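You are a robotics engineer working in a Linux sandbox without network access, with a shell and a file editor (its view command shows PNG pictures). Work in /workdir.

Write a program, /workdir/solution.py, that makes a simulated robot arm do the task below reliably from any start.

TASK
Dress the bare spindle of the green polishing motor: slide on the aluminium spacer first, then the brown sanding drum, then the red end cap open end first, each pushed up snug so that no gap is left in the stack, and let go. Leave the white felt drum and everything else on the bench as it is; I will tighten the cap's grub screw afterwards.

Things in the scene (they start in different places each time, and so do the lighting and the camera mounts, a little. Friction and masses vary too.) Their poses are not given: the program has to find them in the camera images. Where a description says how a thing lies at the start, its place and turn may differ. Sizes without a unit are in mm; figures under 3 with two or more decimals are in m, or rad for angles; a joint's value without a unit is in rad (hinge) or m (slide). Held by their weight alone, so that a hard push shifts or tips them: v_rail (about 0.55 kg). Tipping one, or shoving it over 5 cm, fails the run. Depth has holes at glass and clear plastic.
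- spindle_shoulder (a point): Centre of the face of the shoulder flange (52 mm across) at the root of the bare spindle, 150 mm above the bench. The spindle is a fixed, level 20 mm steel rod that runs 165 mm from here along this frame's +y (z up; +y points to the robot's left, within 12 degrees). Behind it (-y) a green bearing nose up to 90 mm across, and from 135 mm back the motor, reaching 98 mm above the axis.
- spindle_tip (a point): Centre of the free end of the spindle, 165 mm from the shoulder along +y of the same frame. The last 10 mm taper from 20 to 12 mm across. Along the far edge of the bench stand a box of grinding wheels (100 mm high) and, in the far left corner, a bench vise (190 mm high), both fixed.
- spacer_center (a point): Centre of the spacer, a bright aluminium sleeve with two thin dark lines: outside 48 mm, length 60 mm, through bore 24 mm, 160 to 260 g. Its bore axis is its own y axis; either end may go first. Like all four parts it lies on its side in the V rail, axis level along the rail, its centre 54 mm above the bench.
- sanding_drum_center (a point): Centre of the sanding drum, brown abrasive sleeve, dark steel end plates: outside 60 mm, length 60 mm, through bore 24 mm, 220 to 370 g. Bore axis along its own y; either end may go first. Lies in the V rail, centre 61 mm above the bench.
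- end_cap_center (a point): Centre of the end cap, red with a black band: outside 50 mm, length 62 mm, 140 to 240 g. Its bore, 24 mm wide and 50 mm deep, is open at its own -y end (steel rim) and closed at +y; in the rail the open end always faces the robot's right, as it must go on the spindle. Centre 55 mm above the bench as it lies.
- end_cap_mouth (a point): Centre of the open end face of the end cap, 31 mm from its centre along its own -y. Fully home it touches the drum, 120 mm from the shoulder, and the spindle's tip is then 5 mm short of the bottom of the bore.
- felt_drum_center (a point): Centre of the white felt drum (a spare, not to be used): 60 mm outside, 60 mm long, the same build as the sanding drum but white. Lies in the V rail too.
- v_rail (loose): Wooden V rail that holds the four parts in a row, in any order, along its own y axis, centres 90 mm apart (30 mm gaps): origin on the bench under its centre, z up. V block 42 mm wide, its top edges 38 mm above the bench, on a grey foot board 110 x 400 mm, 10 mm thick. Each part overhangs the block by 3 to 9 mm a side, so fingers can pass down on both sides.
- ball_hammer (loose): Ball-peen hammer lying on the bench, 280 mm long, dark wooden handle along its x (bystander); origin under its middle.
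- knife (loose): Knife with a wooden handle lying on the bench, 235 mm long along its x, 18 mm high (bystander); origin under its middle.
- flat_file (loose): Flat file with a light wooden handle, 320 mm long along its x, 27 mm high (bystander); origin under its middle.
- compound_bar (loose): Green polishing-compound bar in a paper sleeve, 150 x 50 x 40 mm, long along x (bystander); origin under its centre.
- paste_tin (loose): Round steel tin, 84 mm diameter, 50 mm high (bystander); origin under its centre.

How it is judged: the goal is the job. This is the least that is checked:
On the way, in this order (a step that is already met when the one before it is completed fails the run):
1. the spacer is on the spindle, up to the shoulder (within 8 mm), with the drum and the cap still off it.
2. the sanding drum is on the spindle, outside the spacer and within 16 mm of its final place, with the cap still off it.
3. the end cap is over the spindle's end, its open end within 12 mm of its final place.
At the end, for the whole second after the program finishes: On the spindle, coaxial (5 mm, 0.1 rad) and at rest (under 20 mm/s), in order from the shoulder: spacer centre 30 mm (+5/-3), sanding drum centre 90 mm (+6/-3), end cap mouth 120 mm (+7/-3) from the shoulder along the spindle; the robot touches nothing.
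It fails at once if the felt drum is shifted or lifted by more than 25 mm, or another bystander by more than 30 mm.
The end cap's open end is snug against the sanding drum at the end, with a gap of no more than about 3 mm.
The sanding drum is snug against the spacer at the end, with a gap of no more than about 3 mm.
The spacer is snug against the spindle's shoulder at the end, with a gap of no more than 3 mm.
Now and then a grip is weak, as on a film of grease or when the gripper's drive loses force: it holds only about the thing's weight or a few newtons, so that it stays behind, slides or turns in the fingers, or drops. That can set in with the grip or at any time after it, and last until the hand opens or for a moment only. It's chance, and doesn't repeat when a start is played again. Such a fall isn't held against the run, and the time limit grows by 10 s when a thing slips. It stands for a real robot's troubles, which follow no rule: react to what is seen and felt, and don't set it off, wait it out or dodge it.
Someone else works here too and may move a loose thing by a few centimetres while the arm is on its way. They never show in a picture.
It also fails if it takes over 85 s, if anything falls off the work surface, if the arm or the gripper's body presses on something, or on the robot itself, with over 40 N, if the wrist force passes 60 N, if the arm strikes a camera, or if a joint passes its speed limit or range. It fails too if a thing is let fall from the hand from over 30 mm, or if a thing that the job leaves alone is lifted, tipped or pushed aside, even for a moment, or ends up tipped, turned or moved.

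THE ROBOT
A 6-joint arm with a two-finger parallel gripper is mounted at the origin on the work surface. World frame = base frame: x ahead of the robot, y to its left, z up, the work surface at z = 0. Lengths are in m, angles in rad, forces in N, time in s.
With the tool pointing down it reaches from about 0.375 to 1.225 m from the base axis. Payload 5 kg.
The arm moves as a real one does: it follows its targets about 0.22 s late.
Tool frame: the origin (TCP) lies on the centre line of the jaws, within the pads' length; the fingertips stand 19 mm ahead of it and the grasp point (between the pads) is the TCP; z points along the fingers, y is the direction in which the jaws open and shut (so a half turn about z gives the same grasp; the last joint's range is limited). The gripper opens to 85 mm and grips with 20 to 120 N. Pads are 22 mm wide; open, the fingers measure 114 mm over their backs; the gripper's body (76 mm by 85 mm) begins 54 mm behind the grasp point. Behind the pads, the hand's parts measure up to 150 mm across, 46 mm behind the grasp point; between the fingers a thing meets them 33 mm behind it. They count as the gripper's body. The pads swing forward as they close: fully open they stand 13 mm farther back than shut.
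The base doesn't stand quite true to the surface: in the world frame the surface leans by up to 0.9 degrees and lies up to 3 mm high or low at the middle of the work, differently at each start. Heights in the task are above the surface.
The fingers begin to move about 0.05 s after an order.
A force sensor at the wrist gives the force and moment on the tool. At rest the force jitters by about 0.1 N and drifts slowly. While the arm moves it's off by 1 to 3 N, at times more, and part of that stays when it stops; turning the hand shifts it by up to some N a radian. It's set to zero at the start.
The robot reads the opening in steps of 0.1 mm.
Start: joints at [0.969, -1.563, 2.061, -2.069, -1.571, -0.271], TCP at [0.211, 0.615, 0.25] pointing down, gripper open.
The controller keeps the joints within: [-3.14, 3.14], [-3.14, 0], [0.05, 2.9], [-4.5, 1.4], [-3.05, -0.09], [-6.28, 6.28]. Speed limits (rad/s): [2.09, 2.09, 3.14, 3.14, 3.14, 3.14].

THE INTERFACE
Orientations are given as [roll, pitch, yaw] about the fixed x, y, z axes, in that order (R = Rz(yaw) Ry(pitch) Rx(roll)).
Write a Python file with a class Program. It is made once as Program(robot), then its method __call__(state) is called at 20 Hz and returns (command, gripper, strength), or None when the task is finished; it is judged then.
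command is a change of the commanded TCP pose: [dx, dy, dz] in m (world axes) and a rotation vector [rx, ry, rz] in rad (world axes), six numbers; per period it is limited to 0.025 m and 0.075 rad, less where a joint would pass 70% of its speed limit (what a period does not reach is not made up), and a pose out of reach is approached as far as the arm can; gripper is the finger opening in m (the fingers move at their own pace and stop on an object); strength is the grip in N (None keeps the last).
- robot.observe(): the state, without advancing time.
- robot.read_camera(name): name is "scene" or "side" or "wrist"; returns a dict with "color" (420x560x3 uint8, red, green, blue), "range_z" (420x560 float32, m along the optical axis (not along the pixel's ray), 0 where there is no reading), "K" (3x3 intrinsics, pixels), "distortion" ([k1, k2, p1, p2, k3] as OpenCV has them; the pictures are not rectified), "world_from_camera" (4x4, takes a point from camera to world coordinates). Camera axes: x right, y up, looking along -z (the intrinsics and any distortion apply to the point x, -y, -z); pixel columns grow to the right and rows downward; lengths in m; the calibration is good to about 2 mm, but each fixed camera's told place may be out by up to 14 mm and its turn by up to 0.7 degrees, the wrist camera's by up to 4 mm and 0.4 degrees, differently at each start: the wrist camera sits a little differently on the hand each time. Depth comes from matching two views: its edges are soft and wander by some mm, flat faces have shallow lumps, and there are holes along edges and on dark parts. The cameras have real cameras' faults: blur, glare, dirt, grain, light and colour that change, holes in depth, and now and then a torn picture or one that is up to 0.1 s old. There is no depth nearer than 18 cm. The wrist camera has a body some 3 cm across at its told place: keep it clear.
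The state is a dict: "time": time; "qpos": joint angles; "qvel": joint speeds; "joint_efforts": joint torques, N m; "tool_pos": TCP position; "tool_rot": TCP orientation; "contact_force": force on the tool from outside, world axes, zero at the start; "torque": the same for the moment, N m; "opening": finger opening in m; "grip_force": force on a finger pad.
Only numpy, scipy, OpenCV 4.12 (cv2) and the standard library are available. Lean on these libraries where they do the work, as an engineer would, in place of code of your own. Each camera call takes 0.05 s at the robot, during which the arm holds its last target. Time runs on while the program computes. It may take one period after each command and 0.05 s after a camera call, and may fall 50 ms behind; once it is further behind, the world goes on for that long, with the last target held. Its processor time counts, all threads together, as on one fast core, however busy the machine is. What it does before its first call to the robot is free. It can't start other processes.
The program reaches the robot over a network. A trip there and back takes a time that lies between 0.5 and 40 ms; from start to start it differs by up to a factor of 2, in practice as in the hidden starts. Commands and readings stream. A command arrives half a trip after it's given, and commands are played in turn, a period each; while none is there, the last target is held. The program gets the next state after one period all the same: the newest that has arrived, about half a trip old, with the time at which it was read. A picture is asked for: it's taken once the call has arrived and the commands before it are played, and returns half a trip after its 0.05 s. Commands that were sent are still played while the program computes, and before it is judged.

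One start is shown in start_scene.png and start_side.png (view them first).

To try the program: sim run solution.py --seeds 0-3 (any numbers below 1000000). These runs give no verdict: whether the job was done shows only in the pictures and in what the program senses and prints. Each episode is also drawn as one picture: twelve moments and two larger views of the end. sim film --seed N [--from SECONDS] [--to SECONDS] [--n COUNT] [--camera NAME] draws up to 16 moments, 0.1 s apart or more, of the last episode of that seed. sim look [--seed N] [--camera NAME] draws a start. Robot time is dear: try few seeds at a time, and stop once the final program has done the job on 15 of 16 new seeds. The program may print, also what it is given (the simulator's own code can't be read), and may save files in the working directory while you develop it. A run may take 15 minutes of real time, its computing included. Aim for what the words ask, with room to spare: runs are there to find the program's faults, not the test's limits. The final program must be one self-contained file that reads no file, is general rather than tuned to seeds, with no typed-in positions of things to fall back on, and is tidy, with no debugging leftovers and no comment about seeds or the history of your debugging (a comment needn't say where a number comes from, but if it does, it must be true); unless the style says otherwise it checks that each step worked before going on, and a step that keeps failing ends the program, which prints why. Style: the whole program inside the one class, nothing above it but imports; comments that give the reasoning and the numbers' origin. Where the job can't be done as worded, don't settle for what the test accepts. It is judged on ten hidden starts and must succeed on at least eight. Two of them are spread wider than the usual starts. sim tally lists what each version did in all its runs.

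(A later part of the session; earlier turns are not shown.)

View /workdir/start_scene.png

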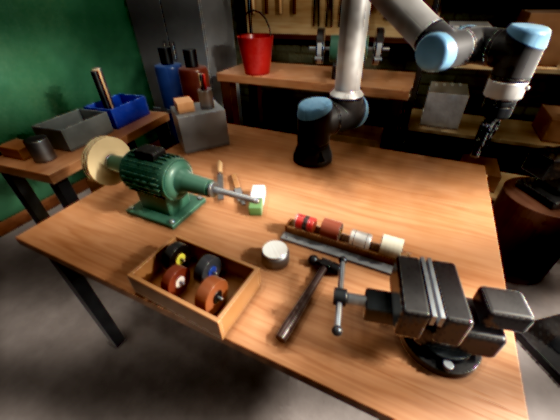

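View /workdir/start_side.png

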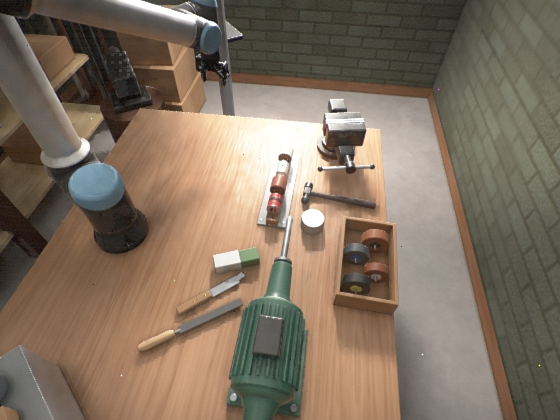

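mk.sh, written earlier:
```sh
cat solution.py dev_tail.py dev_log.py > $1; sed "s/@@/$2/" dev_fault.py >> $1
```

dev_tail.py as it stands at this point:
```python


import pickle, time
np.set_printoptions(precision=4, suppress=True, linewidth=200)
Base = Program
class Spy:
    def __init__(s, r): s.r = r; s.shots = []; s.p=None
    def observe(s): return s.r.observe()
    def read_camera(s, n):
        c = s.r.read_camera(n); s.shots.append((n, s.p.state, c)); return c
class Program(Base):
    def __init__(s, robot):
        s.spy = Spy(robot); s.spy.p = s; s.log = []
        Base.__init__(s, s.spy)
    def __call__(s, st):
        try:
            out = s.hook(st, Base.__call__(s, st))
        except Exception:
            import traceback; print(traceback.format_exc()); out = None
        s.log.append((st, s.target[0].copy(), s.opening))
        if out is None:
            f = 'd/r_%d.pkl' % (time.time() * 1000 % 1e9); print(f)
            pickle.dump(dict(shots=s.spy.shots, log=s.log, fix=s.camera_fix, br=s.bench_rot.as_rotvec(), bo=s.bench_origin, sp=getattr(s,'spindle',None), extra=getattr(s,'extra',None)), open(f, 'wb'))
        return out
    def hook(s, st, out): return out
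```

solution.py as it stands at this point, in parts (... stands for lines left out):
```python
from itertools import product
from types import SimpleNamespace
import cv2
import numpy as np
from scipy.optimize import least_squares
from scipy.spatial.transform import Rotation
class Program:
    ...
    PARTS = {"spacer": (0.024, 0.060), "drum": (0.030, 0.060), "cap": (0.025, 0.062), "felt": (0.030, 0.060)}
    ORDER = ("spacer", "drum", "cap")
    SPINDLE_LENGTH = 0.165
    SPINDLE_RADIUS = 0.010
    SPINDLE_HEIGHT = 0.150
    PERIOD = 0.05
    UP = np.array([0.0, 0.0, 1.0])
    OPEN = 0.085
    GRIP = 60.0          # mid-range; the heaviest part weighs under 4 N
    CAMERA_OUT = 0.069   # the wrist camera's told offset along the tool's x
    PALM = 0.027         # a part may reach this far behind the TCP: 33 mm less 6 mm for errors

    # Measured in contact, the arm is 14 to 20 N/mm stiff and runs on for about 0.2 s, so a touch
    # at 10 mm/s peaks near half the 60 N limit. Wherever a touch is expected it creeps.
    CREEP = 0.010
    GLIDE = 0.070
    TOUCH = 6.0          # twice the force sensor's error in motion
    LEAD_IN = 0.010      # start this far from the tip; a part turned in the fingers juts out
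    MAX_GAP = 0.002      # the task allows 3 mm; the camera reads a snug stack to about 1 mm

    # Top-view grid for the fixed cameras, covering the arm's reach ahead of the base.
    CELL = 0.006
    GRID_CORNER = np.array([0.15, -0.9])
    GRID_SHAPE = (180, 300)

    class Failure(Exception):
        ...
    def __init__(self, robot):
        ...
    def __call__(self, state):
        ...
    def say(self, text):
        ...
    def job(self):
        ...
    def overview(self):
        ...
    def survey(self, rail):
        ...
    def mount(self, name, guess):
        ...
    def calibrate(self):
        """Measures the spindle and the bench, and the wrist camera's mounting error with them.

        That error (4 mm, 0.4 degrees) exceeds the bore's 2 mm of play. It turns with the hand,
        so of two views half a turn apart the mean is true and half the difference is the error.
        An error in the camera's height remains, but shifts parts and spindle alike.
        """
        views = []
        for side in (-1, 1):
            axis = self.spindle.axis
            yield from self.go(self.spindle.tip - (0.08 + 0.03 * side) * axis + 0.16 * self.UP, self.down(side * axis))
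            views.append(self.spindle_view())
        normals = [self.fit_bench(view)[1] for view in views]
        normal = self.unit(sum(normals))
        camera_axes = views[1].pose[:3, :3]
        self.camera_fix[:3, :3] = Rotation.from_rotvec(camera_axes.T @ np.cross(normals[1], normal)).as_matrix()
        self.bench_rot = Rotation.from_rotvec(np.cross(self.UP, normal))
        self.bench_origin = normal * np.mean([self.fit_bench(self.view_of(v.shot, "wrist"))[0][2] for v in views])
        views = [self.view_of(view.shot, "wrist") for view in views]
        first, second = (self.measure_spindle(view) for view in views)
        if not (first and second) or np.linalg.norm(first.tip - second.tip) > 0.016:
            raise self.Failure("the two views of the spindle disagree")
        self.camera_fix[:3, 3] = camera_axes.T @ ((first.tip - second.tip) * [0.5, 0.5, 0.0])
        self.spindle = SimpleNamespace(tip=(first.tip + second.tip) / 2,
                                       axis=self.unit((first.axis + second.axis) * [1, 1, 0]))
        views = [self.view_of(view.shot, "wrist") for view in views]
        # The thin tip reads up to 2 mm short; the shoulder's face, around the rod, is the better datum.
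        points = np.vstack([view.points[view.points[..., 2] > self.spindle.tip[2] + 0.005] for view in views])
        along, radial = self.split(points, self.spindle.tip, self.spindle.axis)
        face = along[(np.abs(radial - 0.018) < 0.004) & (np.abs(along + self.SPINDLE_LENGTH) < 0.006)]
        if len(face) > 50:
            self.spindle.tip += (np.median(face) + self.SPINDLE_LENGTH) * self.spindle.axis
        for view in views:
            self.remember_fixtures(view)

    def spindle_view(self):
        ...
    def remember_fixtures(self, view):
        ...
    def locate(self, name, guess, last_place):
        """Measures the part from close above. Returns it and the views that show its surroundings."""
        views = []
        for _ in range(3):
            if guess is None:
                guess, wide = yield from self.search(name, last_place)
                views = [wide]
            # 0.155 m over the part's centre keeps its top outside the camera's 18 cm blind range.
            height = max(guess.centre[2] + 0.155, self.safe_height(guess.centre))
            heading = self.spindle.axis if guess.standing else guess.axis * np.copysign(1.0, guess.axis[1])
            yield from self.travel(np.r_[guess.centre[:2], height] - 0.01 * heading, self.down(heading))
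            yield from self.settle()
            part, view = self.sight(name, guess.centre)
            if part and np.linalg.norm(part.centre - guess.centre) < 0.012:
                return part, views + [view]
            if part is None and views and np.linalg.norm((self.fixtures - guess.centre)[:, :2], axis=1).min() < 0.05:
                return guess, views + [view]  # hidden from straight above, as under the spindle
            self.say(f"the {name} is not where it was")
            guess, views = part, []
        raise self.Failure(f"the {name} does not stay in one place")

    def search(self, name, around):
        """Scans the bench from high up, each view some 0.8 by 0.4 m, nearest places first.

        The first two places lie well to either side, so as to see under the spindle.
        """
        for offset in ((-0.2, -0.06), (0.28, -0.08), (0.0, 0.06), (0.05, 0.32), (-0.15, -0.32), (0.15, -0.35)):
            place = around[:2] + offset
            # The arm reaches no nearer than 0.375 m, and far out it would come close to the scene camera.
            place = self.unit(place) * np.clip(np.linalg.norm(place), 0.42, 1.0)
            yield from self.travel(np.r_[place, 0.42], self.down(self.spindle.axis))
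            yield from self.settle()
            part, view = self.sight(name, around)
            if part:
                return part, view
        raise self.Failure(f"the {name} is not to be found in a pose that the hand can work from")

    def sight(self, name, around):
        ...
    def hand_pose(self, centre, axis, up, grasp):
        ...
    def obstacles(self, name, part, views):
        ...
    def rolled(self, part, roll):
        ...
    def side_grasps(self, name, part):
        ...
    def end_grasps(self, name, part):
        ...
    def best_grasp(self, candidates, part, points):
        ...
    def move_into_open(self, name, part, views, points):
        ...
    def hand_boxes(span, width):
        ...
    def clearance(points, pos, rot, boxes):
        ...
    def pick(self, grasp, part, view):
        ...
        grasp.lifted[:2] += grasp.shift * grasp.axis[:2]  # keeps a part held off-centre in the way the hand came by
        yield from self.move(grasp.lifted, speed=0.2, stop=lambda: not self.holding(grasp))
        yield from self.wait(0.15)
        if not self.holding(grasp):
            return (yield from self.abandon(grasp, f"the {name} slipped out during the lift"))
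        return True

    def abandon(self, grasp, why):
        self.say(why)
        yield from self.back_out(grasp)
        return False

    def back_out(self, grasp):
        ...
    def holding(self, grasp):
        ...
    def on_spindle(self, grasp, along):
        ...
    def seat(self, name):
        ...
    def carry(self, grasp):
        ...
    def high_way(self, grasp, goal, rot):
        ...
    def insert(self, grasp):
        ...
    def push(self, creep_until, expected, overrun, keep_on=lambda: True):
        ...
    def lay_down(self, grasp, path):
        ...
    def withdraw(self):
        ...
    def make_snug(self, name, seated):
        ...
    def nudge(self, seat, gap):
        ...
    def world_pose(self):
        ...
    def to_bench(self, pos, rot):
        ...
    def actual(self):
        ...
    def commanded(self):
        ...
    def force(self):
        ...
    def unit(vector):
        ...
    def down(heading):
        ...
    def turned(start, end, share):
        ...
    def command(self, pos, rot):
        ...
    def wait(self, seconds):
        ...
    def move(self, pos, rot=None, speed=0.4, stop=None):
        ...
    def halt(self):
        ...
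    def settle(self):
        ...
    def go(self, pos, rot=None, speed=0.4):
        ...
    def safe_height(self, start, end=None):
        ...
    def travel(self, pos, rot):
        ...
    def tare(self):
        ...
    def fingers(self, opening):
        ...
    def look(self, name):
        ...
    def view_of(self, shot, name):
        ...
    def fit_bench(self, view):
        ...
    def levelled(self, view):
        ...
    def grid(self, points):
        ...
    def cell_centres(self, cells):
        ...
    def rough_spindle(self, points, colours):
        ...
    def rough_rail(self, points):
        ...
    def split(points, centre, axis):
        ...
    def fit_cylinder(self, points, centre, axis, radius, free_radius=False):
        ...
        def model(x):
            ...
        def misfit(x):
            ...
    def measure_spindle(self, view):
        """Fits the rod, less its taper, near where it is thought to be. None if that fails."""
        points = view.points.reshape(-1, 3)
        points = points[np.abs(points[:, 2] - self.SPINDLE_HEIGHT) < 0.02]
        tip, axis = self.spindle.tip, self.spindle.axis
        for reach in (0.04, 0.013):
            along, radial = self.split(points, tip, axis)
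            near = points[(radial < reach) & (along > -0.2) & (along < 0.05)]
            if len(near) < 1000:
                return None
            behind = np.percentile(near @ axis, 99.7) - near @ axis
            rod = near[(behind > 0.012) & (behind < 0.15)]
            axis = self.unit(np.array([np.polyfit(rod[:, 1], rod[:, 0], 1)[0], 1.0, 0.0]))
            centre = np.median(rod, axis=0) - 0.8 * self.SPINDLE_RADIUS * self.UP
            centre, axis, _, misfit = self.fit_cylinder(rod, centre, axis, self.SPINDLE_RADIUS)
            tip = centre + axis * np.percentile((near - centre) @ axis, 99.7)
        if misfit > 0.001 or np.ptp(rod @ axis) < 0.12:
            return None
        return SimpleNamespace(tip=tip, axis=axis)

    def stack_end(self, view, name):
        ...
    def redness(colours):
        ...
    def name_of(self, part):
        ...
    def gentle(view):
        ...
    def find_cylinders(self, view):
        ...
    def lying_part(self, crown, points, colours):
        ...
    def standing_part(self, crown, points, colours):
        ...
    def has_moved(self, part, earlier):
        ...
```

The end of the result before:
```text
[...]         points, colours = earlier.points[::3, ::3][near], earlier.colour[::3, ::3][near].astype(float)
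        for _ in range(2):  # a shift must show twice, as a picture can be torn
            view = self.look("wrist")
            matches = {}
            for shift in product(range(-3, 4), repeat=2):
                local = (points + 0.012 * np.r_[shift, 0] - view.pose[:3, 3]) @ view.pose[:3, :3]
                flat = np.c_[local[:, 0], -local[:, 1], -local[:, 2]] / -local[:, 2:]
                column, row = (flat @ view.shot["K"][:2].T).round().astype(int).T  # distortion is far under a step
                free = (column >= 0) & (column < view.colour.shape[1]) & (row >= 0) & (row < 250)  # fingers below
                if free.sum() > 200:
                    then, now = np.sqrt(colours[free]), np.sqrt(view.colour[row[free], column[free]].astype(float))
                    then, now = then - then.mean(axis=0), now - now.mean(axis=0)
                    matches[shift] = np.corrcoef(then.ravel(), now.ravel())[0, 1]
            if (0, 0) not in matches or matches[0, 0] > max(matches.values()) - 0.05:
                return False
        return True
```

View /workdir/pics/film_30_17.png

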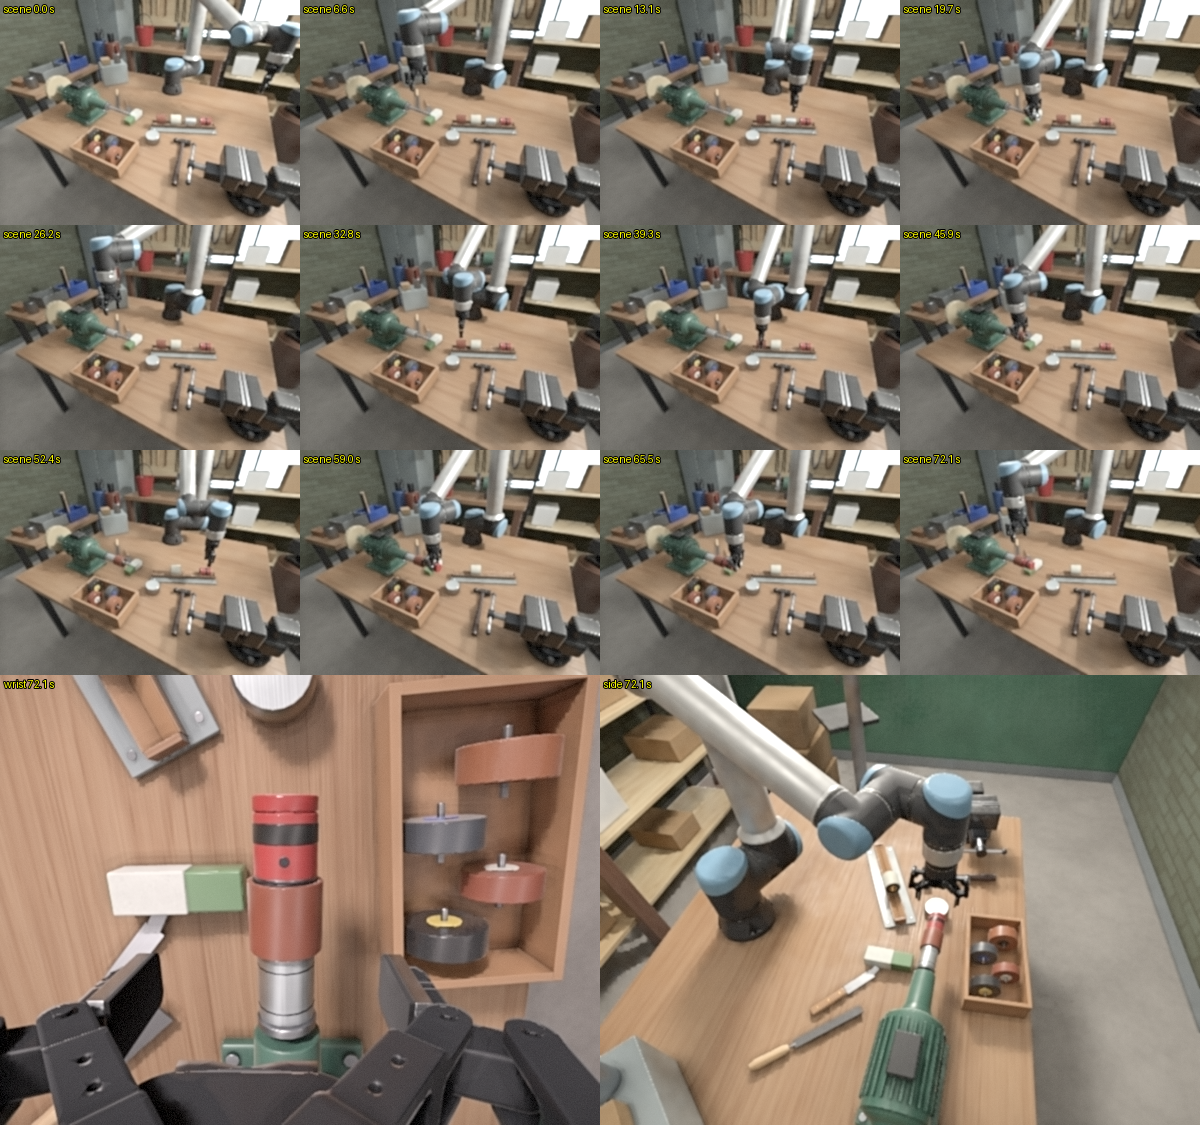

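```bash
cd /workdir; cat ed.py - > e11.py <<'E'
rep('''        views = []
        for side in (-1, 1):
            axis = self.spindle.axis
            yield from self.go(self.spindle.tip - (0.08 + 0.03 * side) * axis + 0.16 * self.UP, self.down(side * axis))
            views.append(self.spindle_view())
''','''        views = []
        # The camera's places along the rod keep the tip some 30 mm inside the part of the picture with depth.
        for side, along in ((-1, -0.085), (1, -0.05)):
            for _ in range(3):
                tip, axis = self.spindle.tip, self.spindle.axis
                above = tip + (along - side * self.CAMERA_OUT) * axis + 0.16 * self.UP
                yield from self.go(above, self.down(side * axis))
                view = self.spindle_view()
                if abs((self.spindle.tip - tip) @ axis) < 0.02:  # else the tip may be cut off: aim again
                    break
            views.append(view)
''')
rep('np.ptp(rod @ axis) < 0.12','np.ptp(rod @ axis) < 0.09')
rep('''the task allows 3 mm; the camera reads a snug stack to about 1 mm''','''the task allows 3 mm; the camera reads a snug stack as 0 to within 1.5 mm''')
open('solution.py','w').write(s)
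E
python3 e11.py; awk 'length>120' solution.py; sim run solution.py --seeds 100-103
```

```text
seed 100: ran (62.53 s, 0.82 s of it while the program computed)
  peaks (forces smoothed over 0.04 s; joint_speed as a share of its limit): {'wrist_N': 21.1, 'joint_speed': 0.41}
  printed:
     25.6 s  the spacer is on the spindle, gap -0.0 mm, felt to seat
     40.1 s  the drum is on the spindle, gap -0.5 mm, felt to seat
     46.4 s  the cap slipped out during the lift
     61.0 s  the cap is on the spindle, gap -1.0 mm, felt to seat
     61.0 s  done: spacer, drum and cap are on the spindle and snug
seed 101: ran (56.67 s, 0.55 s of it while the program computed)
  peaks (forces smoothed over 0.04 s; joint_speed as a share of its limit): {'wrist_N': 24.47, 'joint_speed': 0.41}
  printed:
     25.4 s  the spacer is on the spindle, gap -0.9 mm, felt to seat
     40.3 s  the drum is on the spindle, gap -1.2 mm, felt to seat
     55.1 s  the cap is on the spindle, gap -2.1 mm, felt to seat
     55.1 s  done: spacer, drum and cap are on the spindle and snug
seed 102: ran (56.48 s, 0.46 s of it while the program computed)
  peaks (forces smoothed over 0.04 s; joint_speed as a share of its limit): {'wrist_N': 26.11, 'joint_speed': 0.41}
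  printed:
     26.1 s  the spacer is on the spindle, gap 0.5 mm, felt to seat
     41.1 s  the drum is on the spindle, gap -0.1 mm, felt to seat
     55.0 s  the cap is on the spindle, gap -0.5 mm, felt to seat
     55.0 s  done: spacer, drum and cap are on the spindle and snug
seed 103: ran (62.27 s, 0.58 s of it while the program computed)
  peaks (forces smoothed over 0.04 s; joint_speed as a share of its limit): {'wrist_N': 23.28, 'joint_speed': 0.41}
  printed:
     26.6 s  the spacer is on the spindle, gap 0.7 mm, felt to seat
     32.3 s  the drum slipped out during the lift
     47.1 s  the drum is on the spindle, gap -0.2 mm, felt to seat
     60.7 s  the cap is on the spindle, gap -1.2 mm, felt to seat
     60.7 s  done: spacer, drum and cap are on the spindle and snug
seed 100 drawn, picture: /workdir/pics/film_34_100.png
seed 101 drawn, picture: /workdir/pics/film_34_101.png
seed 102 drawn, picture: /workdir/pics/film_34_102.png
seed 103 drawn, picture: /workdir/pics/film_34_103.png
4 run
```

```bash
cd /workdir; sed -i "s/the task allows 3 mm; the camera reads a snug stack as 0 to within 1.5 mm/the task allows 3 mm; one is kept back for the camera's error/" solution.py; grep -n "MAX_GAP =" solution.py; sim run solution.py --seeds 104-109 | grep -v drawn
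```

```text
43:    MAX_GAP = 0.002      # the task allows 3 mm; one is kept back for the camera's error
seed 104: ran (72.17 s, 0.64 s of it while the program computed)
  peaks (forces smoothed over 0.04 s; joint_speed as a share of its limit): {'wrist_N': 38.71, 'joint_speed': 0.41}
  printed:
     25.7 s  the spacer is on the spindle, gap 0.6 mm, felt to seat
     40.2 s  the drum is on the spindle, gap -0.4 mm, felt to seat
     51.2 s  the cap does not go on; laying it down to grip it afresh
     70.6 s  the cap is on the spindle, gap -1.2 mm, felt to seat
     70.6 s  done: spacer, drum and cap are on the spindle and snug
seed 105: ran (55.49 s, 0.9 s of it while the program computed)
  peaks (forces smoothed over 0.04 s; joint_speed as a share of its limit): {'wrist_N': 23.09, 'joint_speed': 0.41}
  printed:
     26.1 s  the spacer is on the spindle, gap 0.1 mm, felt to seat
     40.1 s  the drum is on the spindle, gap -0.7 mm, felt to seat
     53.9 s  the cap is on the spindle, gap -1.9 mm, felt to seat
     53.9 s  done: spacer, drum and cap are on the spindle and snug
seed 106: ran (54.72 s, 0.7 s of it while the program computed)
  peaks (forces smoothed over 0.04 s; joint_speed as a share of its limit): {'wrist_N': 26.6, 'joint_speed': 0.42}
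  printed:
     24.7 s  the spacer is on the spindle, gap 0.4 mm, felt to seat
     39.0 s  the drum is on the spindle, gap -0.1 mm, felt to seat
     53.2 s  the cap is on the spindle, gap -1.6 mm, felt to seat
     53.2 s  done: spacer, drum and cap are on the spindle and snug
seed 107: ran (54.93 s, 0.69 s of it while the program computed)
  peaks (forces smoothed over 0.04 s; joint_speed as a share of its limit): {'wrist_N': 22.42, 'joint_speed': 0.45}
  printed:
     25.9 s  the spacer is on the spindle, gap 0.3 mm, felt to seat
     39.9 s  the drum is on the spindle, gap -0.9 mm, felt to seat
     53.4 s  the cap is on the spindle, gap -1.5 mm, felt to seat
     53.4 s  done: spacer, drum and cap are on the spindle and snug
seed 108: ran (68.69 s, 0.74 s of it while the program computed)
  peaks (forces smoothed over 0.04 s; joint_speed as a share of its limit): {'wrist_N': 27.93, 'joint_speed': 0.41}
  printed:
     26.2 s  the spacer is on the spindle, gap 1.0 mm, felt to seat
     35.0 s  the drum does not go on; laying it down to grip it afresh
     53.1 s  the drum is on the spindle, gap 0.1 mm, felt to seat
     67.2 s  the cap is on the spindle, gap -0.7 mm, felt to seat
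     67.2 s  done: spacer, drum and cap are on the spindle and snug
seed 109: ran (62.89 s, 0.62 s of it while the program computed)
  peaks (forces smoothed over 0.04 s; joint_speed as a share of its limit): {'wrist_N': 24.32, 'joint_speed': 0.41}
  printed:
     25.3 s  the spacer is on the spindle, gap 0.6 mm, felt to seat
     40.6 s  the drum is on the spindle, gap 0.1 mm, felt to seat
     55.1 s  the cap is on the spindle, gap -1.0 mm, not felt to seat
     61.4 s  the cap is on the spindle, gap -1.5 mm, felt to seat
     61.4 s  done: spacer, drum and cap are on the spindle and snug
6 run
```

```bash
cd /workdir; sim film --seed 104 --from 43.5 --to 58.5 --n 16 --camera wrist; sim run solution.py --seeds 110-114 | grep -v drawn
```

```text
picture: /workdir/pics/part_2_104.png
seed 110: ran (54.59 s, 0.73 s of it while the program computed)
  peaks (forces smoothed over 0.04 s; joint_speed as a share of its limit): {'wrist_N': 20.18, 'joint_speed': 0.41}
  printed:
     25.4 s  the spacer is on the spindle, gap 0.8 mm, felt to seat
     39.1 s  the drum is on the spindle, gap -0.3 mm, felt to seat
     53.1 s  the cap is on the spindle, gap -0.7 mm, felt to seat
     53.1 s  done: spacer, drum and cap are on the spindle and snug
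seed 111: ran (60.58 s, 0.62 s of it while the program computed)
  peaks (forces smoothed over 0.04 s; joint_speed as a share of its limit): {'wrist_N': 23.73, 'joint_speed': 0.41}
  printed:
     15.7 s  the spacer slipped out during the lift
     31.3 s  the spacer is on the spindle, gap 0.3 mm, felt to seat
     45.5 s  the drum is on the spindle, gap -0.3 mm, felt to seat
     59.0 s  the cap is on the spindle, gap -0.9 mm, felt to seat
     59.0 s  done: spacer, drum and cap are on the spindle and snug
seed 112: ran (56.08 s, 0.63 s of it while the program computed)
  peaks (forces smoothed over 0.04 s; joint_speed as a share of its limit): {'wrist_N': 21.78, 'joint_speed': 0.41}
  printed:
     26.1 s  the spacer is on the spindle, gap -0.4 mm, felt to seat
     41.2 s  the drum is on the spindle, gap -1.3 mm, felt to seat
     54.5 s  the cap is on the spindle, gap -1.8 mm, felt to seat
     54.5 s  done: spacer, drum and cap are on the spindle and snug
seed 113: ran (56.13 s, 0.53 s of it while the program computed)
  peaks (forces smoothed over 0.04 s; joint_speed as a share of its limit): {'wrist_N': 23.8, 'joint_speed': 0.41}
  printed:
     25.9 s  the spacer is on the spindle, gap -0.1 mm, felt to seat
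     40.9 s  the drum is on the spindle, gap -1.4 mm, felt to seat
     54.6 s  the cap is on the spindle, gap -2.0 mm, felt to seat
     54.6 s  done: spacer, drum and cap are on the spindle and snug
seed 114: ran (54.6 s, 0.55 s of it while the program computed)
  peaks (forces smoothed over 0.04 s; joint_speed as a share of its limit): {'wrist_N': 23.19, 'joint_speed': 0.41}
  printed:
     25.3 s  the spacer is on the spindle, gap 0.6 mm, felt to seat
     39.8 s  the drum is on the spindle, gap -0.3 mm, felt to seat
     53.1 s  the cap is on the spindle, gap -0.8 mm, felt to seat
     53.1 s  done: spacer, drum and cap are on the spindle and snug
5 run
```

View /workdir/pics/part_2_104.png

```bash
cd /workdir; sim run solution.py --seeds 115-118 | grep -v drawn; python3 - <<'E'
import cv2,glob,numpy as np
im=[]
for s in range(100,119):
    a=cv2.imread(glob.glob(f'pics/film_*_{s}.png')[0])[675:]
    t=np.hstack([a[60:400,190:390],a[60:400,780:1040]]).copy(); cv2.putText(t,str(s),(5,22),0,.7,(0,255,255),2); im.append(t)
im.append(im[0]*0)
cv2.imwrite('m.png',np.vstack([np.hstack(im[i:i+4]) for i in range(0,20,4)]))
E
```

View /workdir/m.png

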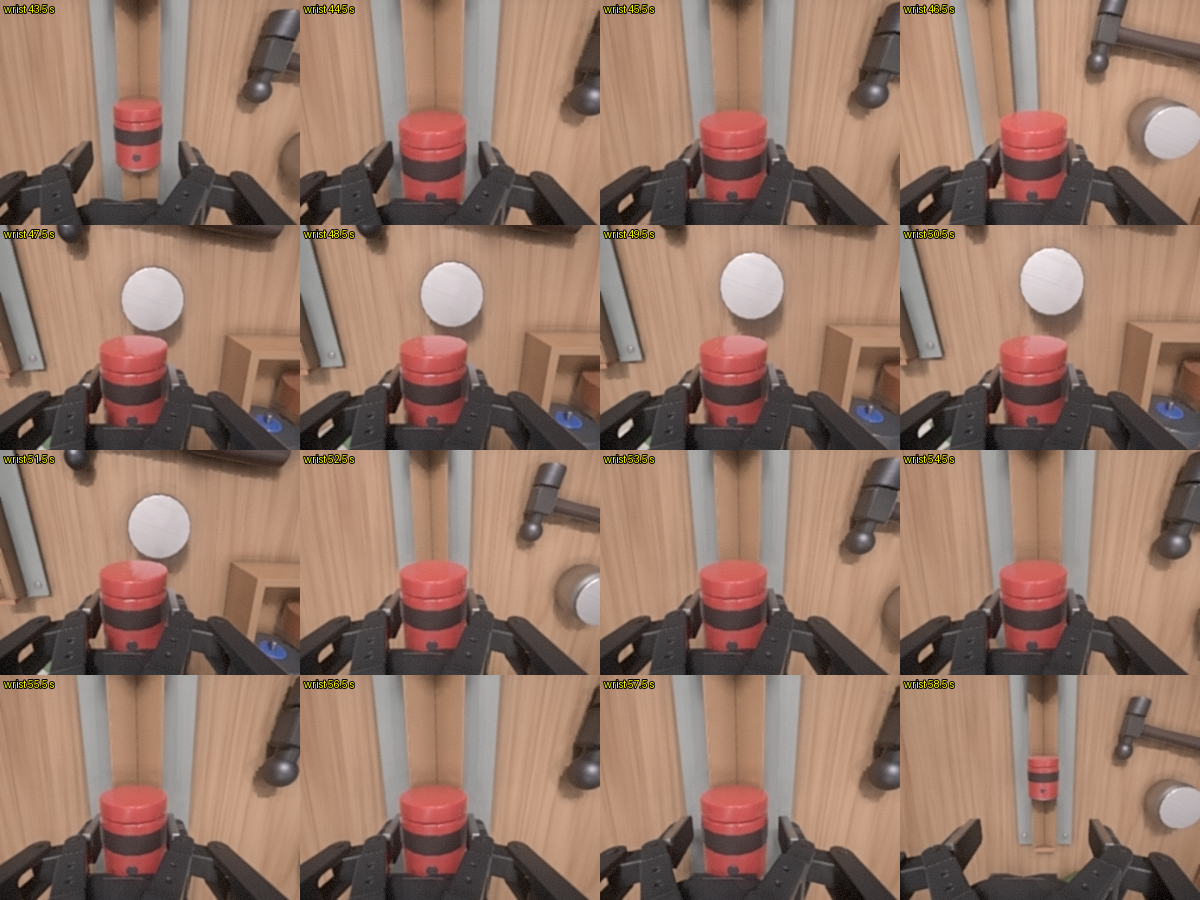

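```text
seed 115: ran (60.91 s, 0.62 s of it while the program computed)
  peaks (forces smoothed over 0.04 s; joint_speed as a share of its limit): {'wrist_N': 20.39, 'joint_speed': 0.41}
  printed:
     25.0 s  the spacer is on the spindle, gap 0.2 mm, felt to seat
     30.3 s  the drum slipped out during the lift
     45.5 s  the drum is on the spindle, gap -0.7 mm, felt to seat
     59.4 s  the cap is on the spindle, gap -1.8 mm, felt to seat
     59.4 s  done: spacer, drum and cap are on the spindle and snug
seed 116: ran (57.53 s, 0.58 s of it while the program computed)
  peaks (forces smoothed over 0.04 s; joint_speed as a share of its limit): {'wrist_N': 23.39, 'joint_speed': 0.42}
  printed:
     26.3 s  the spacer is on the spindle, gap 0.6 mm, felt to seat
     41.2 s  the drum is on the spindle, gap -0.8 mm, felt to seat
     56.0 s  the cap is on the spindle, gap -0.8 mm, felt to seat
     56.0 s  done: spacer, drum and cap are on the spindle and snug
seed 117: ran (62.65 s, 0.41 s of it while the program computed)
  peaks (forces smoothed over 0.04 s; joint_speed as a share of its limit): {'wrist_N': 30.17, 'joint_speed': 0.42}
  printed:
     26.0 s  the spacer is on the spindle, gap 1.4 mm, felt to seat
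     39.9 s  the drum is on the spindle, gap 0.5 mm, felt to seat
     54.7 s  the cap is on the spindle, gap 0.1 mm, not felt to seat
     61.1 s  the cap is on the spindle, gap -0.4 mm, felt to seat
     61.1 s  done: spacer, drum and cap are on the spindle and snug
seed 118: ran (56.9 s, 0.39 s of it while the program computed)
  peaks (forces smoothed over 0.04 s; joint_speed as a share of its limit): {'wrist_N': 24.01, 'joint_speed': 0.41}
  printed:
     25.6 s  the spacer is on the spindle, gap 0.3 mm, felt to seat
     41.3 s  the drum is on the spindle, gap -0.6 mm, felt to seat
     55.3 s  the cap is on the spindle, gap -1.7 mm, felt to seat
     55.3 s  done: spacer, drum and cap are on the spindle and snug
4 run
```

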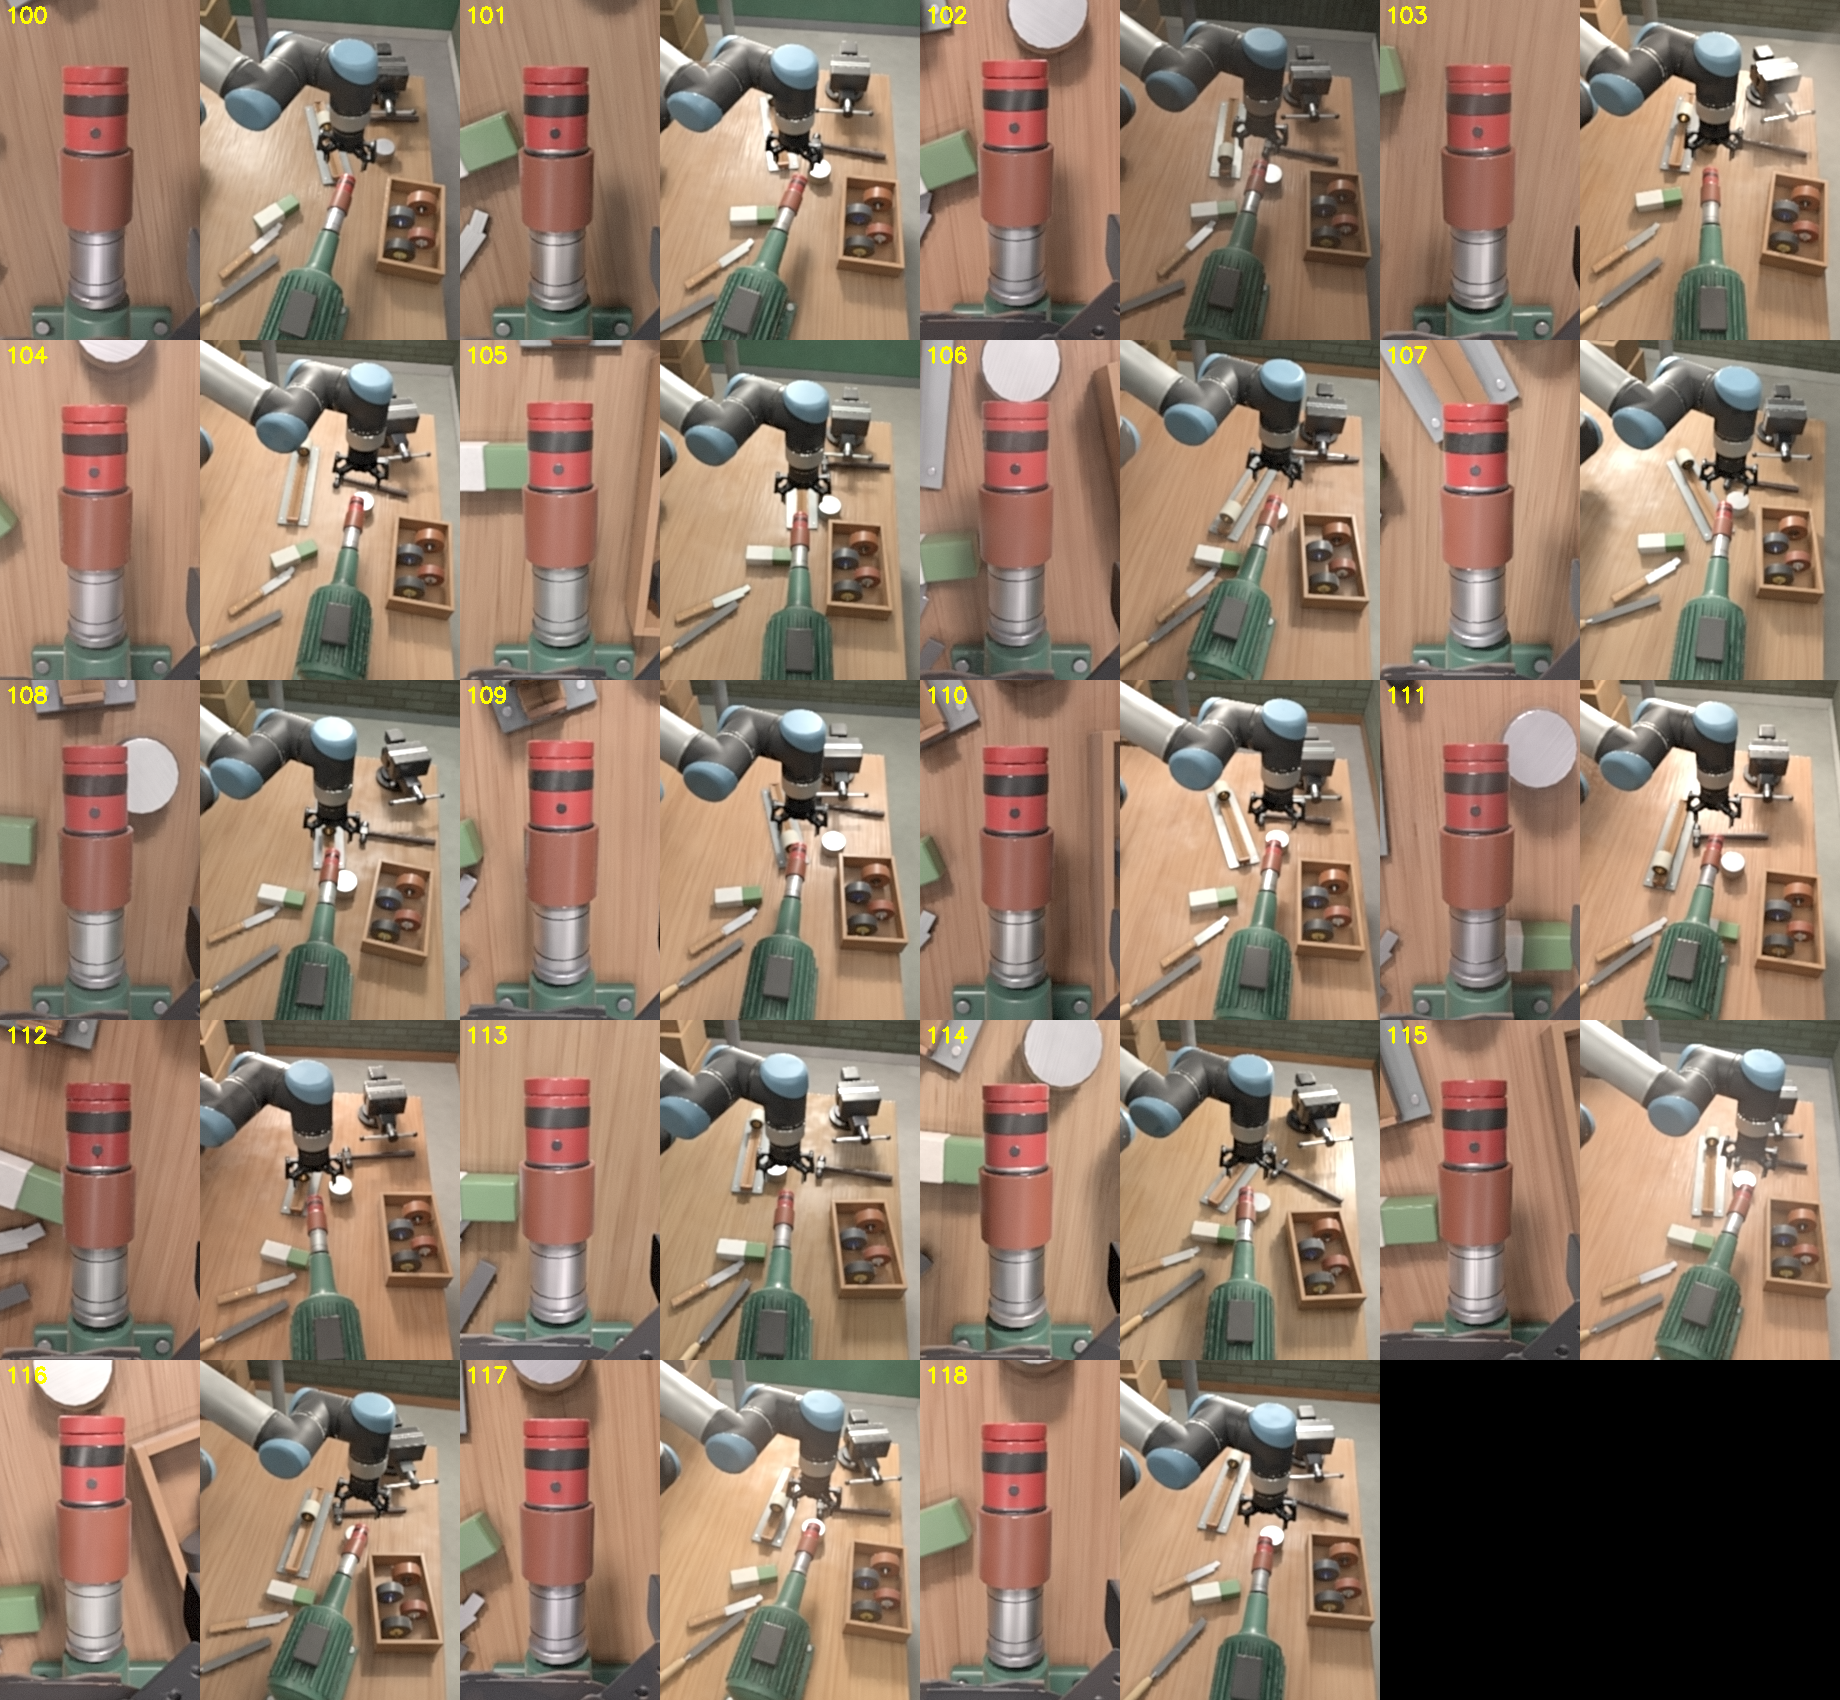

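```bash
cd /workdir; sim tally | tail -25; rm -rf d __pycache__ a[0-9]*.py e[0-9]*.py ed.py f[0-9].py p[01].py dev*.py old.py u.py sh.py lg.py mk.sh m*.png; ls; grep -n -i "seed\|debug\|pickle\|open(" solution.py
```

```text
versions 1-4: 11 runs
version 5, dev.py: 6 runs, on seeds 5-10; peak wrist force 25 N, highest fall 1 mm, largest shift of a thing to be left alone 3 mm
version 6, f1.py: 2 runs, on seeds 11-12; peak wrist force 10 N, highest fall 73 mm, largest shift of a thing to be left alone 5 mm
version 7, f2.py: 2 runs, on seeds 13-14; peak wrist force 36 N, highest fall 102 mm, largest shift of a thing to be left alone 4 mm
version 8, f1.py: 1 runs, on seeds 11; peak wrist force 10 N, highest fall 72 mm, largest shift of a thing to be left alone 5 mm
version 9, f2.py: 1 runs, on seeds 14; peak wrist force 23 N, highest fall 91 mm, largest shift of a thing to be left alone 6 mm
version 10, f3.py: 2 runs, on seeds 15-16; peak wrist force 33 N, highest fall 85 mm, largest shift of a thing to be left alone 3 mm
version 11, f1.py: 1 runs, on seeds 11; peak wrist force 13 N, highest fall 74 mm, largest shift of a thing to be left alone 4 mm
version 12, f3.py: 2 runs, on seeds 15-16; peak wrist force 26 N, highest fall 92 mm, largest shift of a thing to be left alone 3 mm
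version 13, f1.py: 1 runs, on seeds 15; peak wrist force 37 N, highest fall 12 mm, largest shift of a thing to be left alone 1 mm
version 14, f2.py: 1 runs, on seeds 17; peak wrist force 22 N, highest fall 0 mm, largest shift of a thing to be left alone 2 mm
version 15, solution.py: 4 runs, on seeds 100-103; peak wrist force 26 N, highest fall 0 mm, largest shift of a thing to be left alone 2 mm
version 16, solution.py as it stands: 15 runs, on seeds 104-118; peak wrist force 39 N, highest fall 1 mm, largest shift of a thing to be left alone 4 mm
pics
solution.py
start_scene.png
start_side.png
134:                guess = yield from self.move_into_open(name, part, views, points)
342:    def move_into_open(self, name, part, views, points):
```

```bash
cd /workdir; cp solution.py /tmp/v16.py; python3 - <<'E'
s=open('solution.py').read()
def rep(a,b):
    global s
    assert s.count(a)==1,a
    s=s.replace(a,b)
rep('''        yield from self.settle()
        yield from self.fingers(0.0)
''','''        yield from self.settle()
        yield from self.centre_on_part(grasp)
        yield from self.fingers(0.0)
''')
rep('''    def abandon(self''','''    def centre_on_part(self, grasp):
        """Closes slowly until one pad touches, then shifts the hand by half the slack that is left.

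        The camera places a part to a millimetre or so. Squeezing it that far off centre would
        drag the loose rail along, and the felt drum with it.
        """
        jaws = grasp.rot.as_matrix()[:, 1]
        self.opening = grasp.span + 0.006
        zero = yield from self.tare()
        while self.opening > grasp.span:
            self.opening -= 0.0005
            yield from self.wait(self.PERIOD)
            push = (self.force() - zero) @ jaws
            if abs(push) > 1.0:  # ten times the sensor's jitter at rest
                self.opening = self.state["opening"]
                grasp.pos = grasp.pos + np.sign(push) * jaws * max(self.opening - grasp.span, 0.0) / 2
                yield from self.move(grasp.pos)
                yield from self.wait(0.3)
                return

    def abandon(self''')
open('solution.py','w').write(s)
open('dev.py','w').write(s+'''

Base = Program
class Program(Base):
    def centre_on_part(s, g):
        p = g.pos.copy(); j = g.rot.as_matrix()[:, 1]; L = []
        for c in Base.centre_on_part(s, g):
            L.append("%.1f/%.1f" % (1e3 * (s.state['opening'] - g.span), s.force() @ j)); yield c
        s.say("centre %.2f mm  " % (1e3 * (g.pos - p) @ j) + " ".join(L))
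    def fingers(s, o):
        yield from Base.fingers(s, o)
        if o == 0: s.say("closed %s" % s.force().round(1))
''')
E
sim run dev.py --seeds 11,104 | grep -v drawn; sim tally | tail -1
```

```text
seed 11: ran (59.27 s, 0.3 s of it while the program computed)
  peaks (forces smoothed over 0.04 s; joint_speed as a share of its limit): {'wrist_N': 23.87, 'joint_speed': 0.44}
  printed:
     15.3 s  centre -0.34 mm  20.0/0.9 20.0/1.1 17.6/1.1 10.7/1.2 6.2/0.8 5.6/1.3 5.0/1.0 4.6/1.0 4.1/0.8 3.6/1.1 3.1/0.8 2.5/0.8 2.1/1.0 1.6/1.0 1.1/0.8 0.7/-3.6 0.2/-2.4 0.6/0.9 0.7/1.2 0.7/0.8 0.7/0.8 0.7/0.9
     15.6 s  closed [-3.4  0.3 11. ]
     26.2 s  the spacer is on the spindle, gap -0.2 mm, felt to seat
     31.9 s  centre -0.32 mm  20.0/0.8 20.0/0.7 17.6/1.2 10.9/0.9 6.2/1.1 5.6/1.1 5.1/0.9 4.6/1.1 4.1/1.1 3.5/1.0 3.1/0.9 2.6/0.9 2.1/1.3 1.6/1.2 1.0/1.0 0.6/-1.0 0.1/-0.9 0.5/0.9 0.6/1.1 0.6/1.0 0.6/0.9 0.6/1.1
     32.2 s  closed [-1.3 -0.6 10.4]
     42.3 s  the drum is on the spindle, gap -0.6 mm, felt to seat
     47.4 s  centre -0.53 mm  20.0/0.8 20.0/0.8 17.6/0.8 10.6/0.7 6.3/1.0 5.6/0.9 5.1/1.0 4.6/0.9 4.1/1.1 3.6/1.1 3.0/0.9 2.6/1.0 2.1/0.8 1.6/0.7 1.1/-1.1 0.6/-1.6 1.0/0.7 1.1/1.1 1.1/1.1 1.1/0.8 1.1/0.7
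     47.6 s  closed [-0.2  1.5  7.2]
     57.7 s  the cap is on the spindle, gap -1.2 mm, felt to seat
     57.7 s  done: spacer, drum and cap are on the spindle and snug
seed 104: ran (59.48 s, 0.37 s of it while the program computed)
  peaks (forces smoothed over 0.04 s; joint_speed as a share of its limit): {'wrist_N': 21.72, 'joint_speed': 0.41}
  printed:
     15.4 s  centre -0.60 mm  20.0/-0.3 20.0/0.3 18.6/0.0 11.8/-0.1 6.4/0.1 5.7/-0.0 5.1/-0.2 4.6/-0.0 4.2/-0.1 3.7/-0.1 3.2/0.0 2.6/0.1 2.1/-0.1 1.7/-0.2 1.2/-1.6 0.7/-3.6 1.0/-0.2 1.2/0.2 1.2/-0.0 1.2/-0.1 1.2/-0.1
     15.7 s  closed [-2.3  0.2  7.7]
     26.6 s  the spacer is on the spindle, gap 1.1 mm, felt to seat
     32.0 s  centre -0.32 mm  20.0/-0.1 20.0/0.0 18.6/-0.1 12.1/0.0 6.5/0.0 5.6/-0.2 5.2/-0.1 4.7/-0.3 4.2/0.1 3.6/0.1 3.1/0.2 2.7/-0.1 2.2/-0.1 1.7/-0.0 1.2/-0.2 0.6/-3.3 0.2/-0.4 0.4/0.0 0.6/0.2 0.6/0.2 0.6/0.4 0.6/0.2
     32.2 s  closed [-2.3  1.   9.8]
     43.0 s  the drum is on the spindle, gap 0.2 mm, felt to seat
     48.6 s  centre -0.32 mm  20.0/0.0 20.0/-0.3 18.6/0.0 11.9/-0.0 6.4/-0.2 5.6/-0.1 5.1/-0.0 4.7/0.2 4.2/-0.1 3.7/0.0 3.1/-0.1 2.6/-0.0 2.2/0.0 1.7/-0.1 1.2/-0.1 0.6/-2.4 0.2/-1.2 0.4/-0.1 0.6/-0.0 0.6/0.1 0.6/0.0 0.6/-0.1
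     48.9 s  closed [-1.6  0.6  7.4]
     57.9 s  the cap is on the spindle, gap -0.7 mm, felt to seat
     57.9 s  done: spacer, drum and cap are on the spindle and snug
2 run
The program as it stands hasn't run.
```

```bash
cd /workdir; sim tally | tail -4
```

```text
version 15, solution.py: 4 runs, on seeds 100-103; peak wrist force 26 N, highest fall 0 mm, largest shift of a thing to be left alone 2 mm
version 16, solution.py: 15 runs, on seeds 104-118; peak wrist force 39 N, highest fall 1 mm, largest shift of a thing to be left alone 4 mm
version 17, dev.py: 2 runs, on seeds 11,104; peak wrist force 24 N, highest fall 0 mm, largest shift of a thing to be left alone 2 mm
The program as it stands hasn't run.
```

```bash
cd /workdir; cat solution.py - > dev.py <<'E'


Base = Program
np.set_printoptions(precision=2, suppress=True)
class Program(Base):
    def row(s, pose):
        yield from s.go(*pose)
        A = [{s.name_of(p): p.centre for p in s.find_cylinders(s.look('wrist')) if .048 < p.centre[2] < .067} for _ in range(4)]
        return {n: np.mean([a[n] for a in A if n in a], 0) for n in s.PARTS}
    def job(s):
        rail = s.overview(); parts, survey = yield from s.survey(rail); pose = s.commanded()
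        yield from s.calibrate()
        R = yield from s.row(pose); order = sorted(R, key=lambda n: R[n][1]); name = order[0] if order[0] != 'felt' else order[-1]
        for mode in ('plain', 'centre', 'rise', 'row', 'plain', 'centre', 'rise', 'row'):
            ax = s.unit((R[order[-1]] - R[order[0]]) * [1, 1, 0]); side = np.cross(ax, s.UP)
            part, views = yield from s.locate(name, parts[name], parts[name].centre)
            dyaw = part.axis @ side
            if mode == 'row': part.axis = ax
            g = s.best_grasp(s.side_grasps(name, part), part, np.zeros((0, 3))); s.opening = g.width
            yield from s.move(g.pos + .04 * s.UP, g.rot, speed=.3); yield from s.go(g.pos, speed=.1)
            z = s.force(); tz = s.state['torque'][2]
            if mode != 'plain': yield from s.centre_on_part(g)
            if mode == 'rise':
                s.opening = g.span + .0002; yield from s.move(g.pos + .0015 * s.UP); yield from s.wait(.1)
            yield from s.fingers(0.)
            F = s.force() - z; tz = s.state['torque'][2] - tz
            yield from s.fingers(g.width); yield from s.move(g.pos + .1 * s.UP); s.opening = s.OPEN
            N = yield from s.row(pose)
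            s.say(f"{mode:6s} {name} dyaw={dyaw:.4f} F={F} tz={tz:.2f} side={np.array([(N[n]-R[n])@side for n in order])*1e3} along={np.array([(N[n]-R[n])@ax for n in order])*1e3}")
            R = N
E
sim run dev.py --seeds 11,107 | grep -v drawn
```

```text
seed 11: ran (75.27 s, 3.34 s of it while the program computed)
  peaks (forces smoothed over 0.04 s; joint_speed as a share of its limit): {'wrist_N': 12.78, 'joint_speed': 0.44}
  printed:
     18.5 s  plain  cap dyaw=-0.0074 F=[-3.25  0.85  9.03] tz=-0.01 side=[ 0.62  0.54  0.22 -0.14] along=[-0.37 -0.15 -0.23 -0.08]
     26.5 s  centre cap dyaw=-0.0063 F=[-1.82  1.63  7.96] tz=0.01 side=[0.44 0.1  0.11 0.02] along=[ 0.29 -0.24  0.01  0.04]
     34.5 s  rise   cap dyaw=0.0051 F=[ 0.02  0.06 -2.12] tz=-0.01 side=[ 0.38  0.35  0.23 -0.1 ] along=[-0.15  0.02  0.15 -0.16]
     42.4 s  row    cap dyaw=-0.0097 F=[-2.26  1.32  8.22] tz=0.08 side=[ 0.09  0.06 -0.09  0.06] along=[-0.25  0.   -0.03  0.09]
     49.4 s  plain  cap dyaw=0.0025 F=[-4.45  1.22 11.45] tz=0.06 side=[ 0.55  0.3   0.1  -0.09] along=[ 0.05  0.03 -0.36 -0.02]
     57.5 s  centre cap dyaw=-0.0004 F=[-1.74  1.6   8.12] tz=0.06 side=[ 0.44  0.36 -0.11  0.09] along=[-0.14 -0.1  -0.16 -0.1 ]
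     65.4 s  rise   cap dyaw=0.0054 F=[-0.    0.2  -1.77] tz=-0.00 side=[0.16 0.25 0.39 0.09] along=[0.57 0.04 0.19 0.16]
     73.3 s  row    cap dyaw=0.0102 F=[-2.37  1.15  8.48] tz=0.07 side=[ 0.12 -0.11 -0.01 -0.17] along=[-0.75 -0.26  0.18 -0.15]
seed 107: ran (75.82 s, 3.12 s of it while the program computed)
  peaks (forces smoothed over 0.04 s; joint_speed as a share of its limit): {'wrist_N': 16.28, 'joint_speed': 0.45}
  printed:
     18.8 s  plain  drum dyaw=0.0045 F=[-2.87 -0.28  8.89] tz=0.06 side=[ 0.45  0.46  0.23 -0.07] along=[-0.02 -0.02  0.2  -0.14]
     26.4 s  centre drum dyaw=0.0017 F=[-4.15 -0.42 10.84] tz=0.06 side=[0.74 0.18 0.07 0.15] along=[-0.45 -0.33 -0.37 -0.11]
     34.4 s  rise   drum dyaw=-0.0042 F=[ 0.26  0.29 -2.12] tz=0.01 side=[ 0.19  0.27  0.13 -0.1 ] along=[ 0.6  -0.01 -0.1   0.03]
     42.4 s  row    drum dyaw=0.0067 F=[-1.18  0.84  6.75] tz=0.01 side=[ 0.4   0.24 -0.01  0.  ] along=[-0.17  0.02  0.07 -0.04]
     49.5 s  plain  drum dyaw=0.0012 F=[-2.54 -0.45  8.83] tz=0.05 side=[ 0.49  0.44  0.11 -0.19] along=[-0.16  0.04 -0.15  0.24]
     57.5 s  centre drum dyaw=0.0060 F=[-1.57  0.51  7.18] tz=0.07 side=[ 0.66  0.38  0.19 -0.1 ] along=[ 0.05 -0.29  0.02 -0.44]
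     65.9 s  rise   drum dyaw=0.0138 F=[ 0.55  0.17 -2.29] tz=0.02 side=[0.45 0.19 0.11 0.19] along=[ 0.13  0.46 -0.18  0.18]
     73.9 s  row    drum dyaw=0.0055 F=[-1.16  0.67  6.5 ] tz=-0.00 side=[ 0.17  0.13  0.05 -0.07] along=[-0.33 -0.27  0.35 -0.28]
2 run
```

```bash
cd /workdir; cp /tmp/v16.py solution.py; rm -rf dev.py __pycache__; sim tally | tail -5; ls
```

```text
version 14, f2.py: 1 runs, on seeds 17; peak wrist force 22 N, highest fall 0 mm, largest shift of a thing to be left alone 2 mm
version 15, solution.py: 4 runs, on seeds 100-103; peak wrist force 26 N, highest fall 0 mm, largest shift of a thing to be left alone 2 mm
version 16, solution.py as it stands: 15 runs, on seeds 104-118; peak wrist force 39 N, highest fall 1 mm, largest shift of a thing to be left alone 4 mm
version 17, dev.py: 2 runs, on seeds 11,104; peak wrist force 24 N, highest fall 0 mm, largest shift of a thing to be left alone 2 mm
version 18, dev.py: 2 runs, on seeds 11,107; peak wrist force 16 N, highest fall 0 mm, largest shift of a thing to be left alone 5 mm
pics
solution.py
start_scene.png
start_side.png
```

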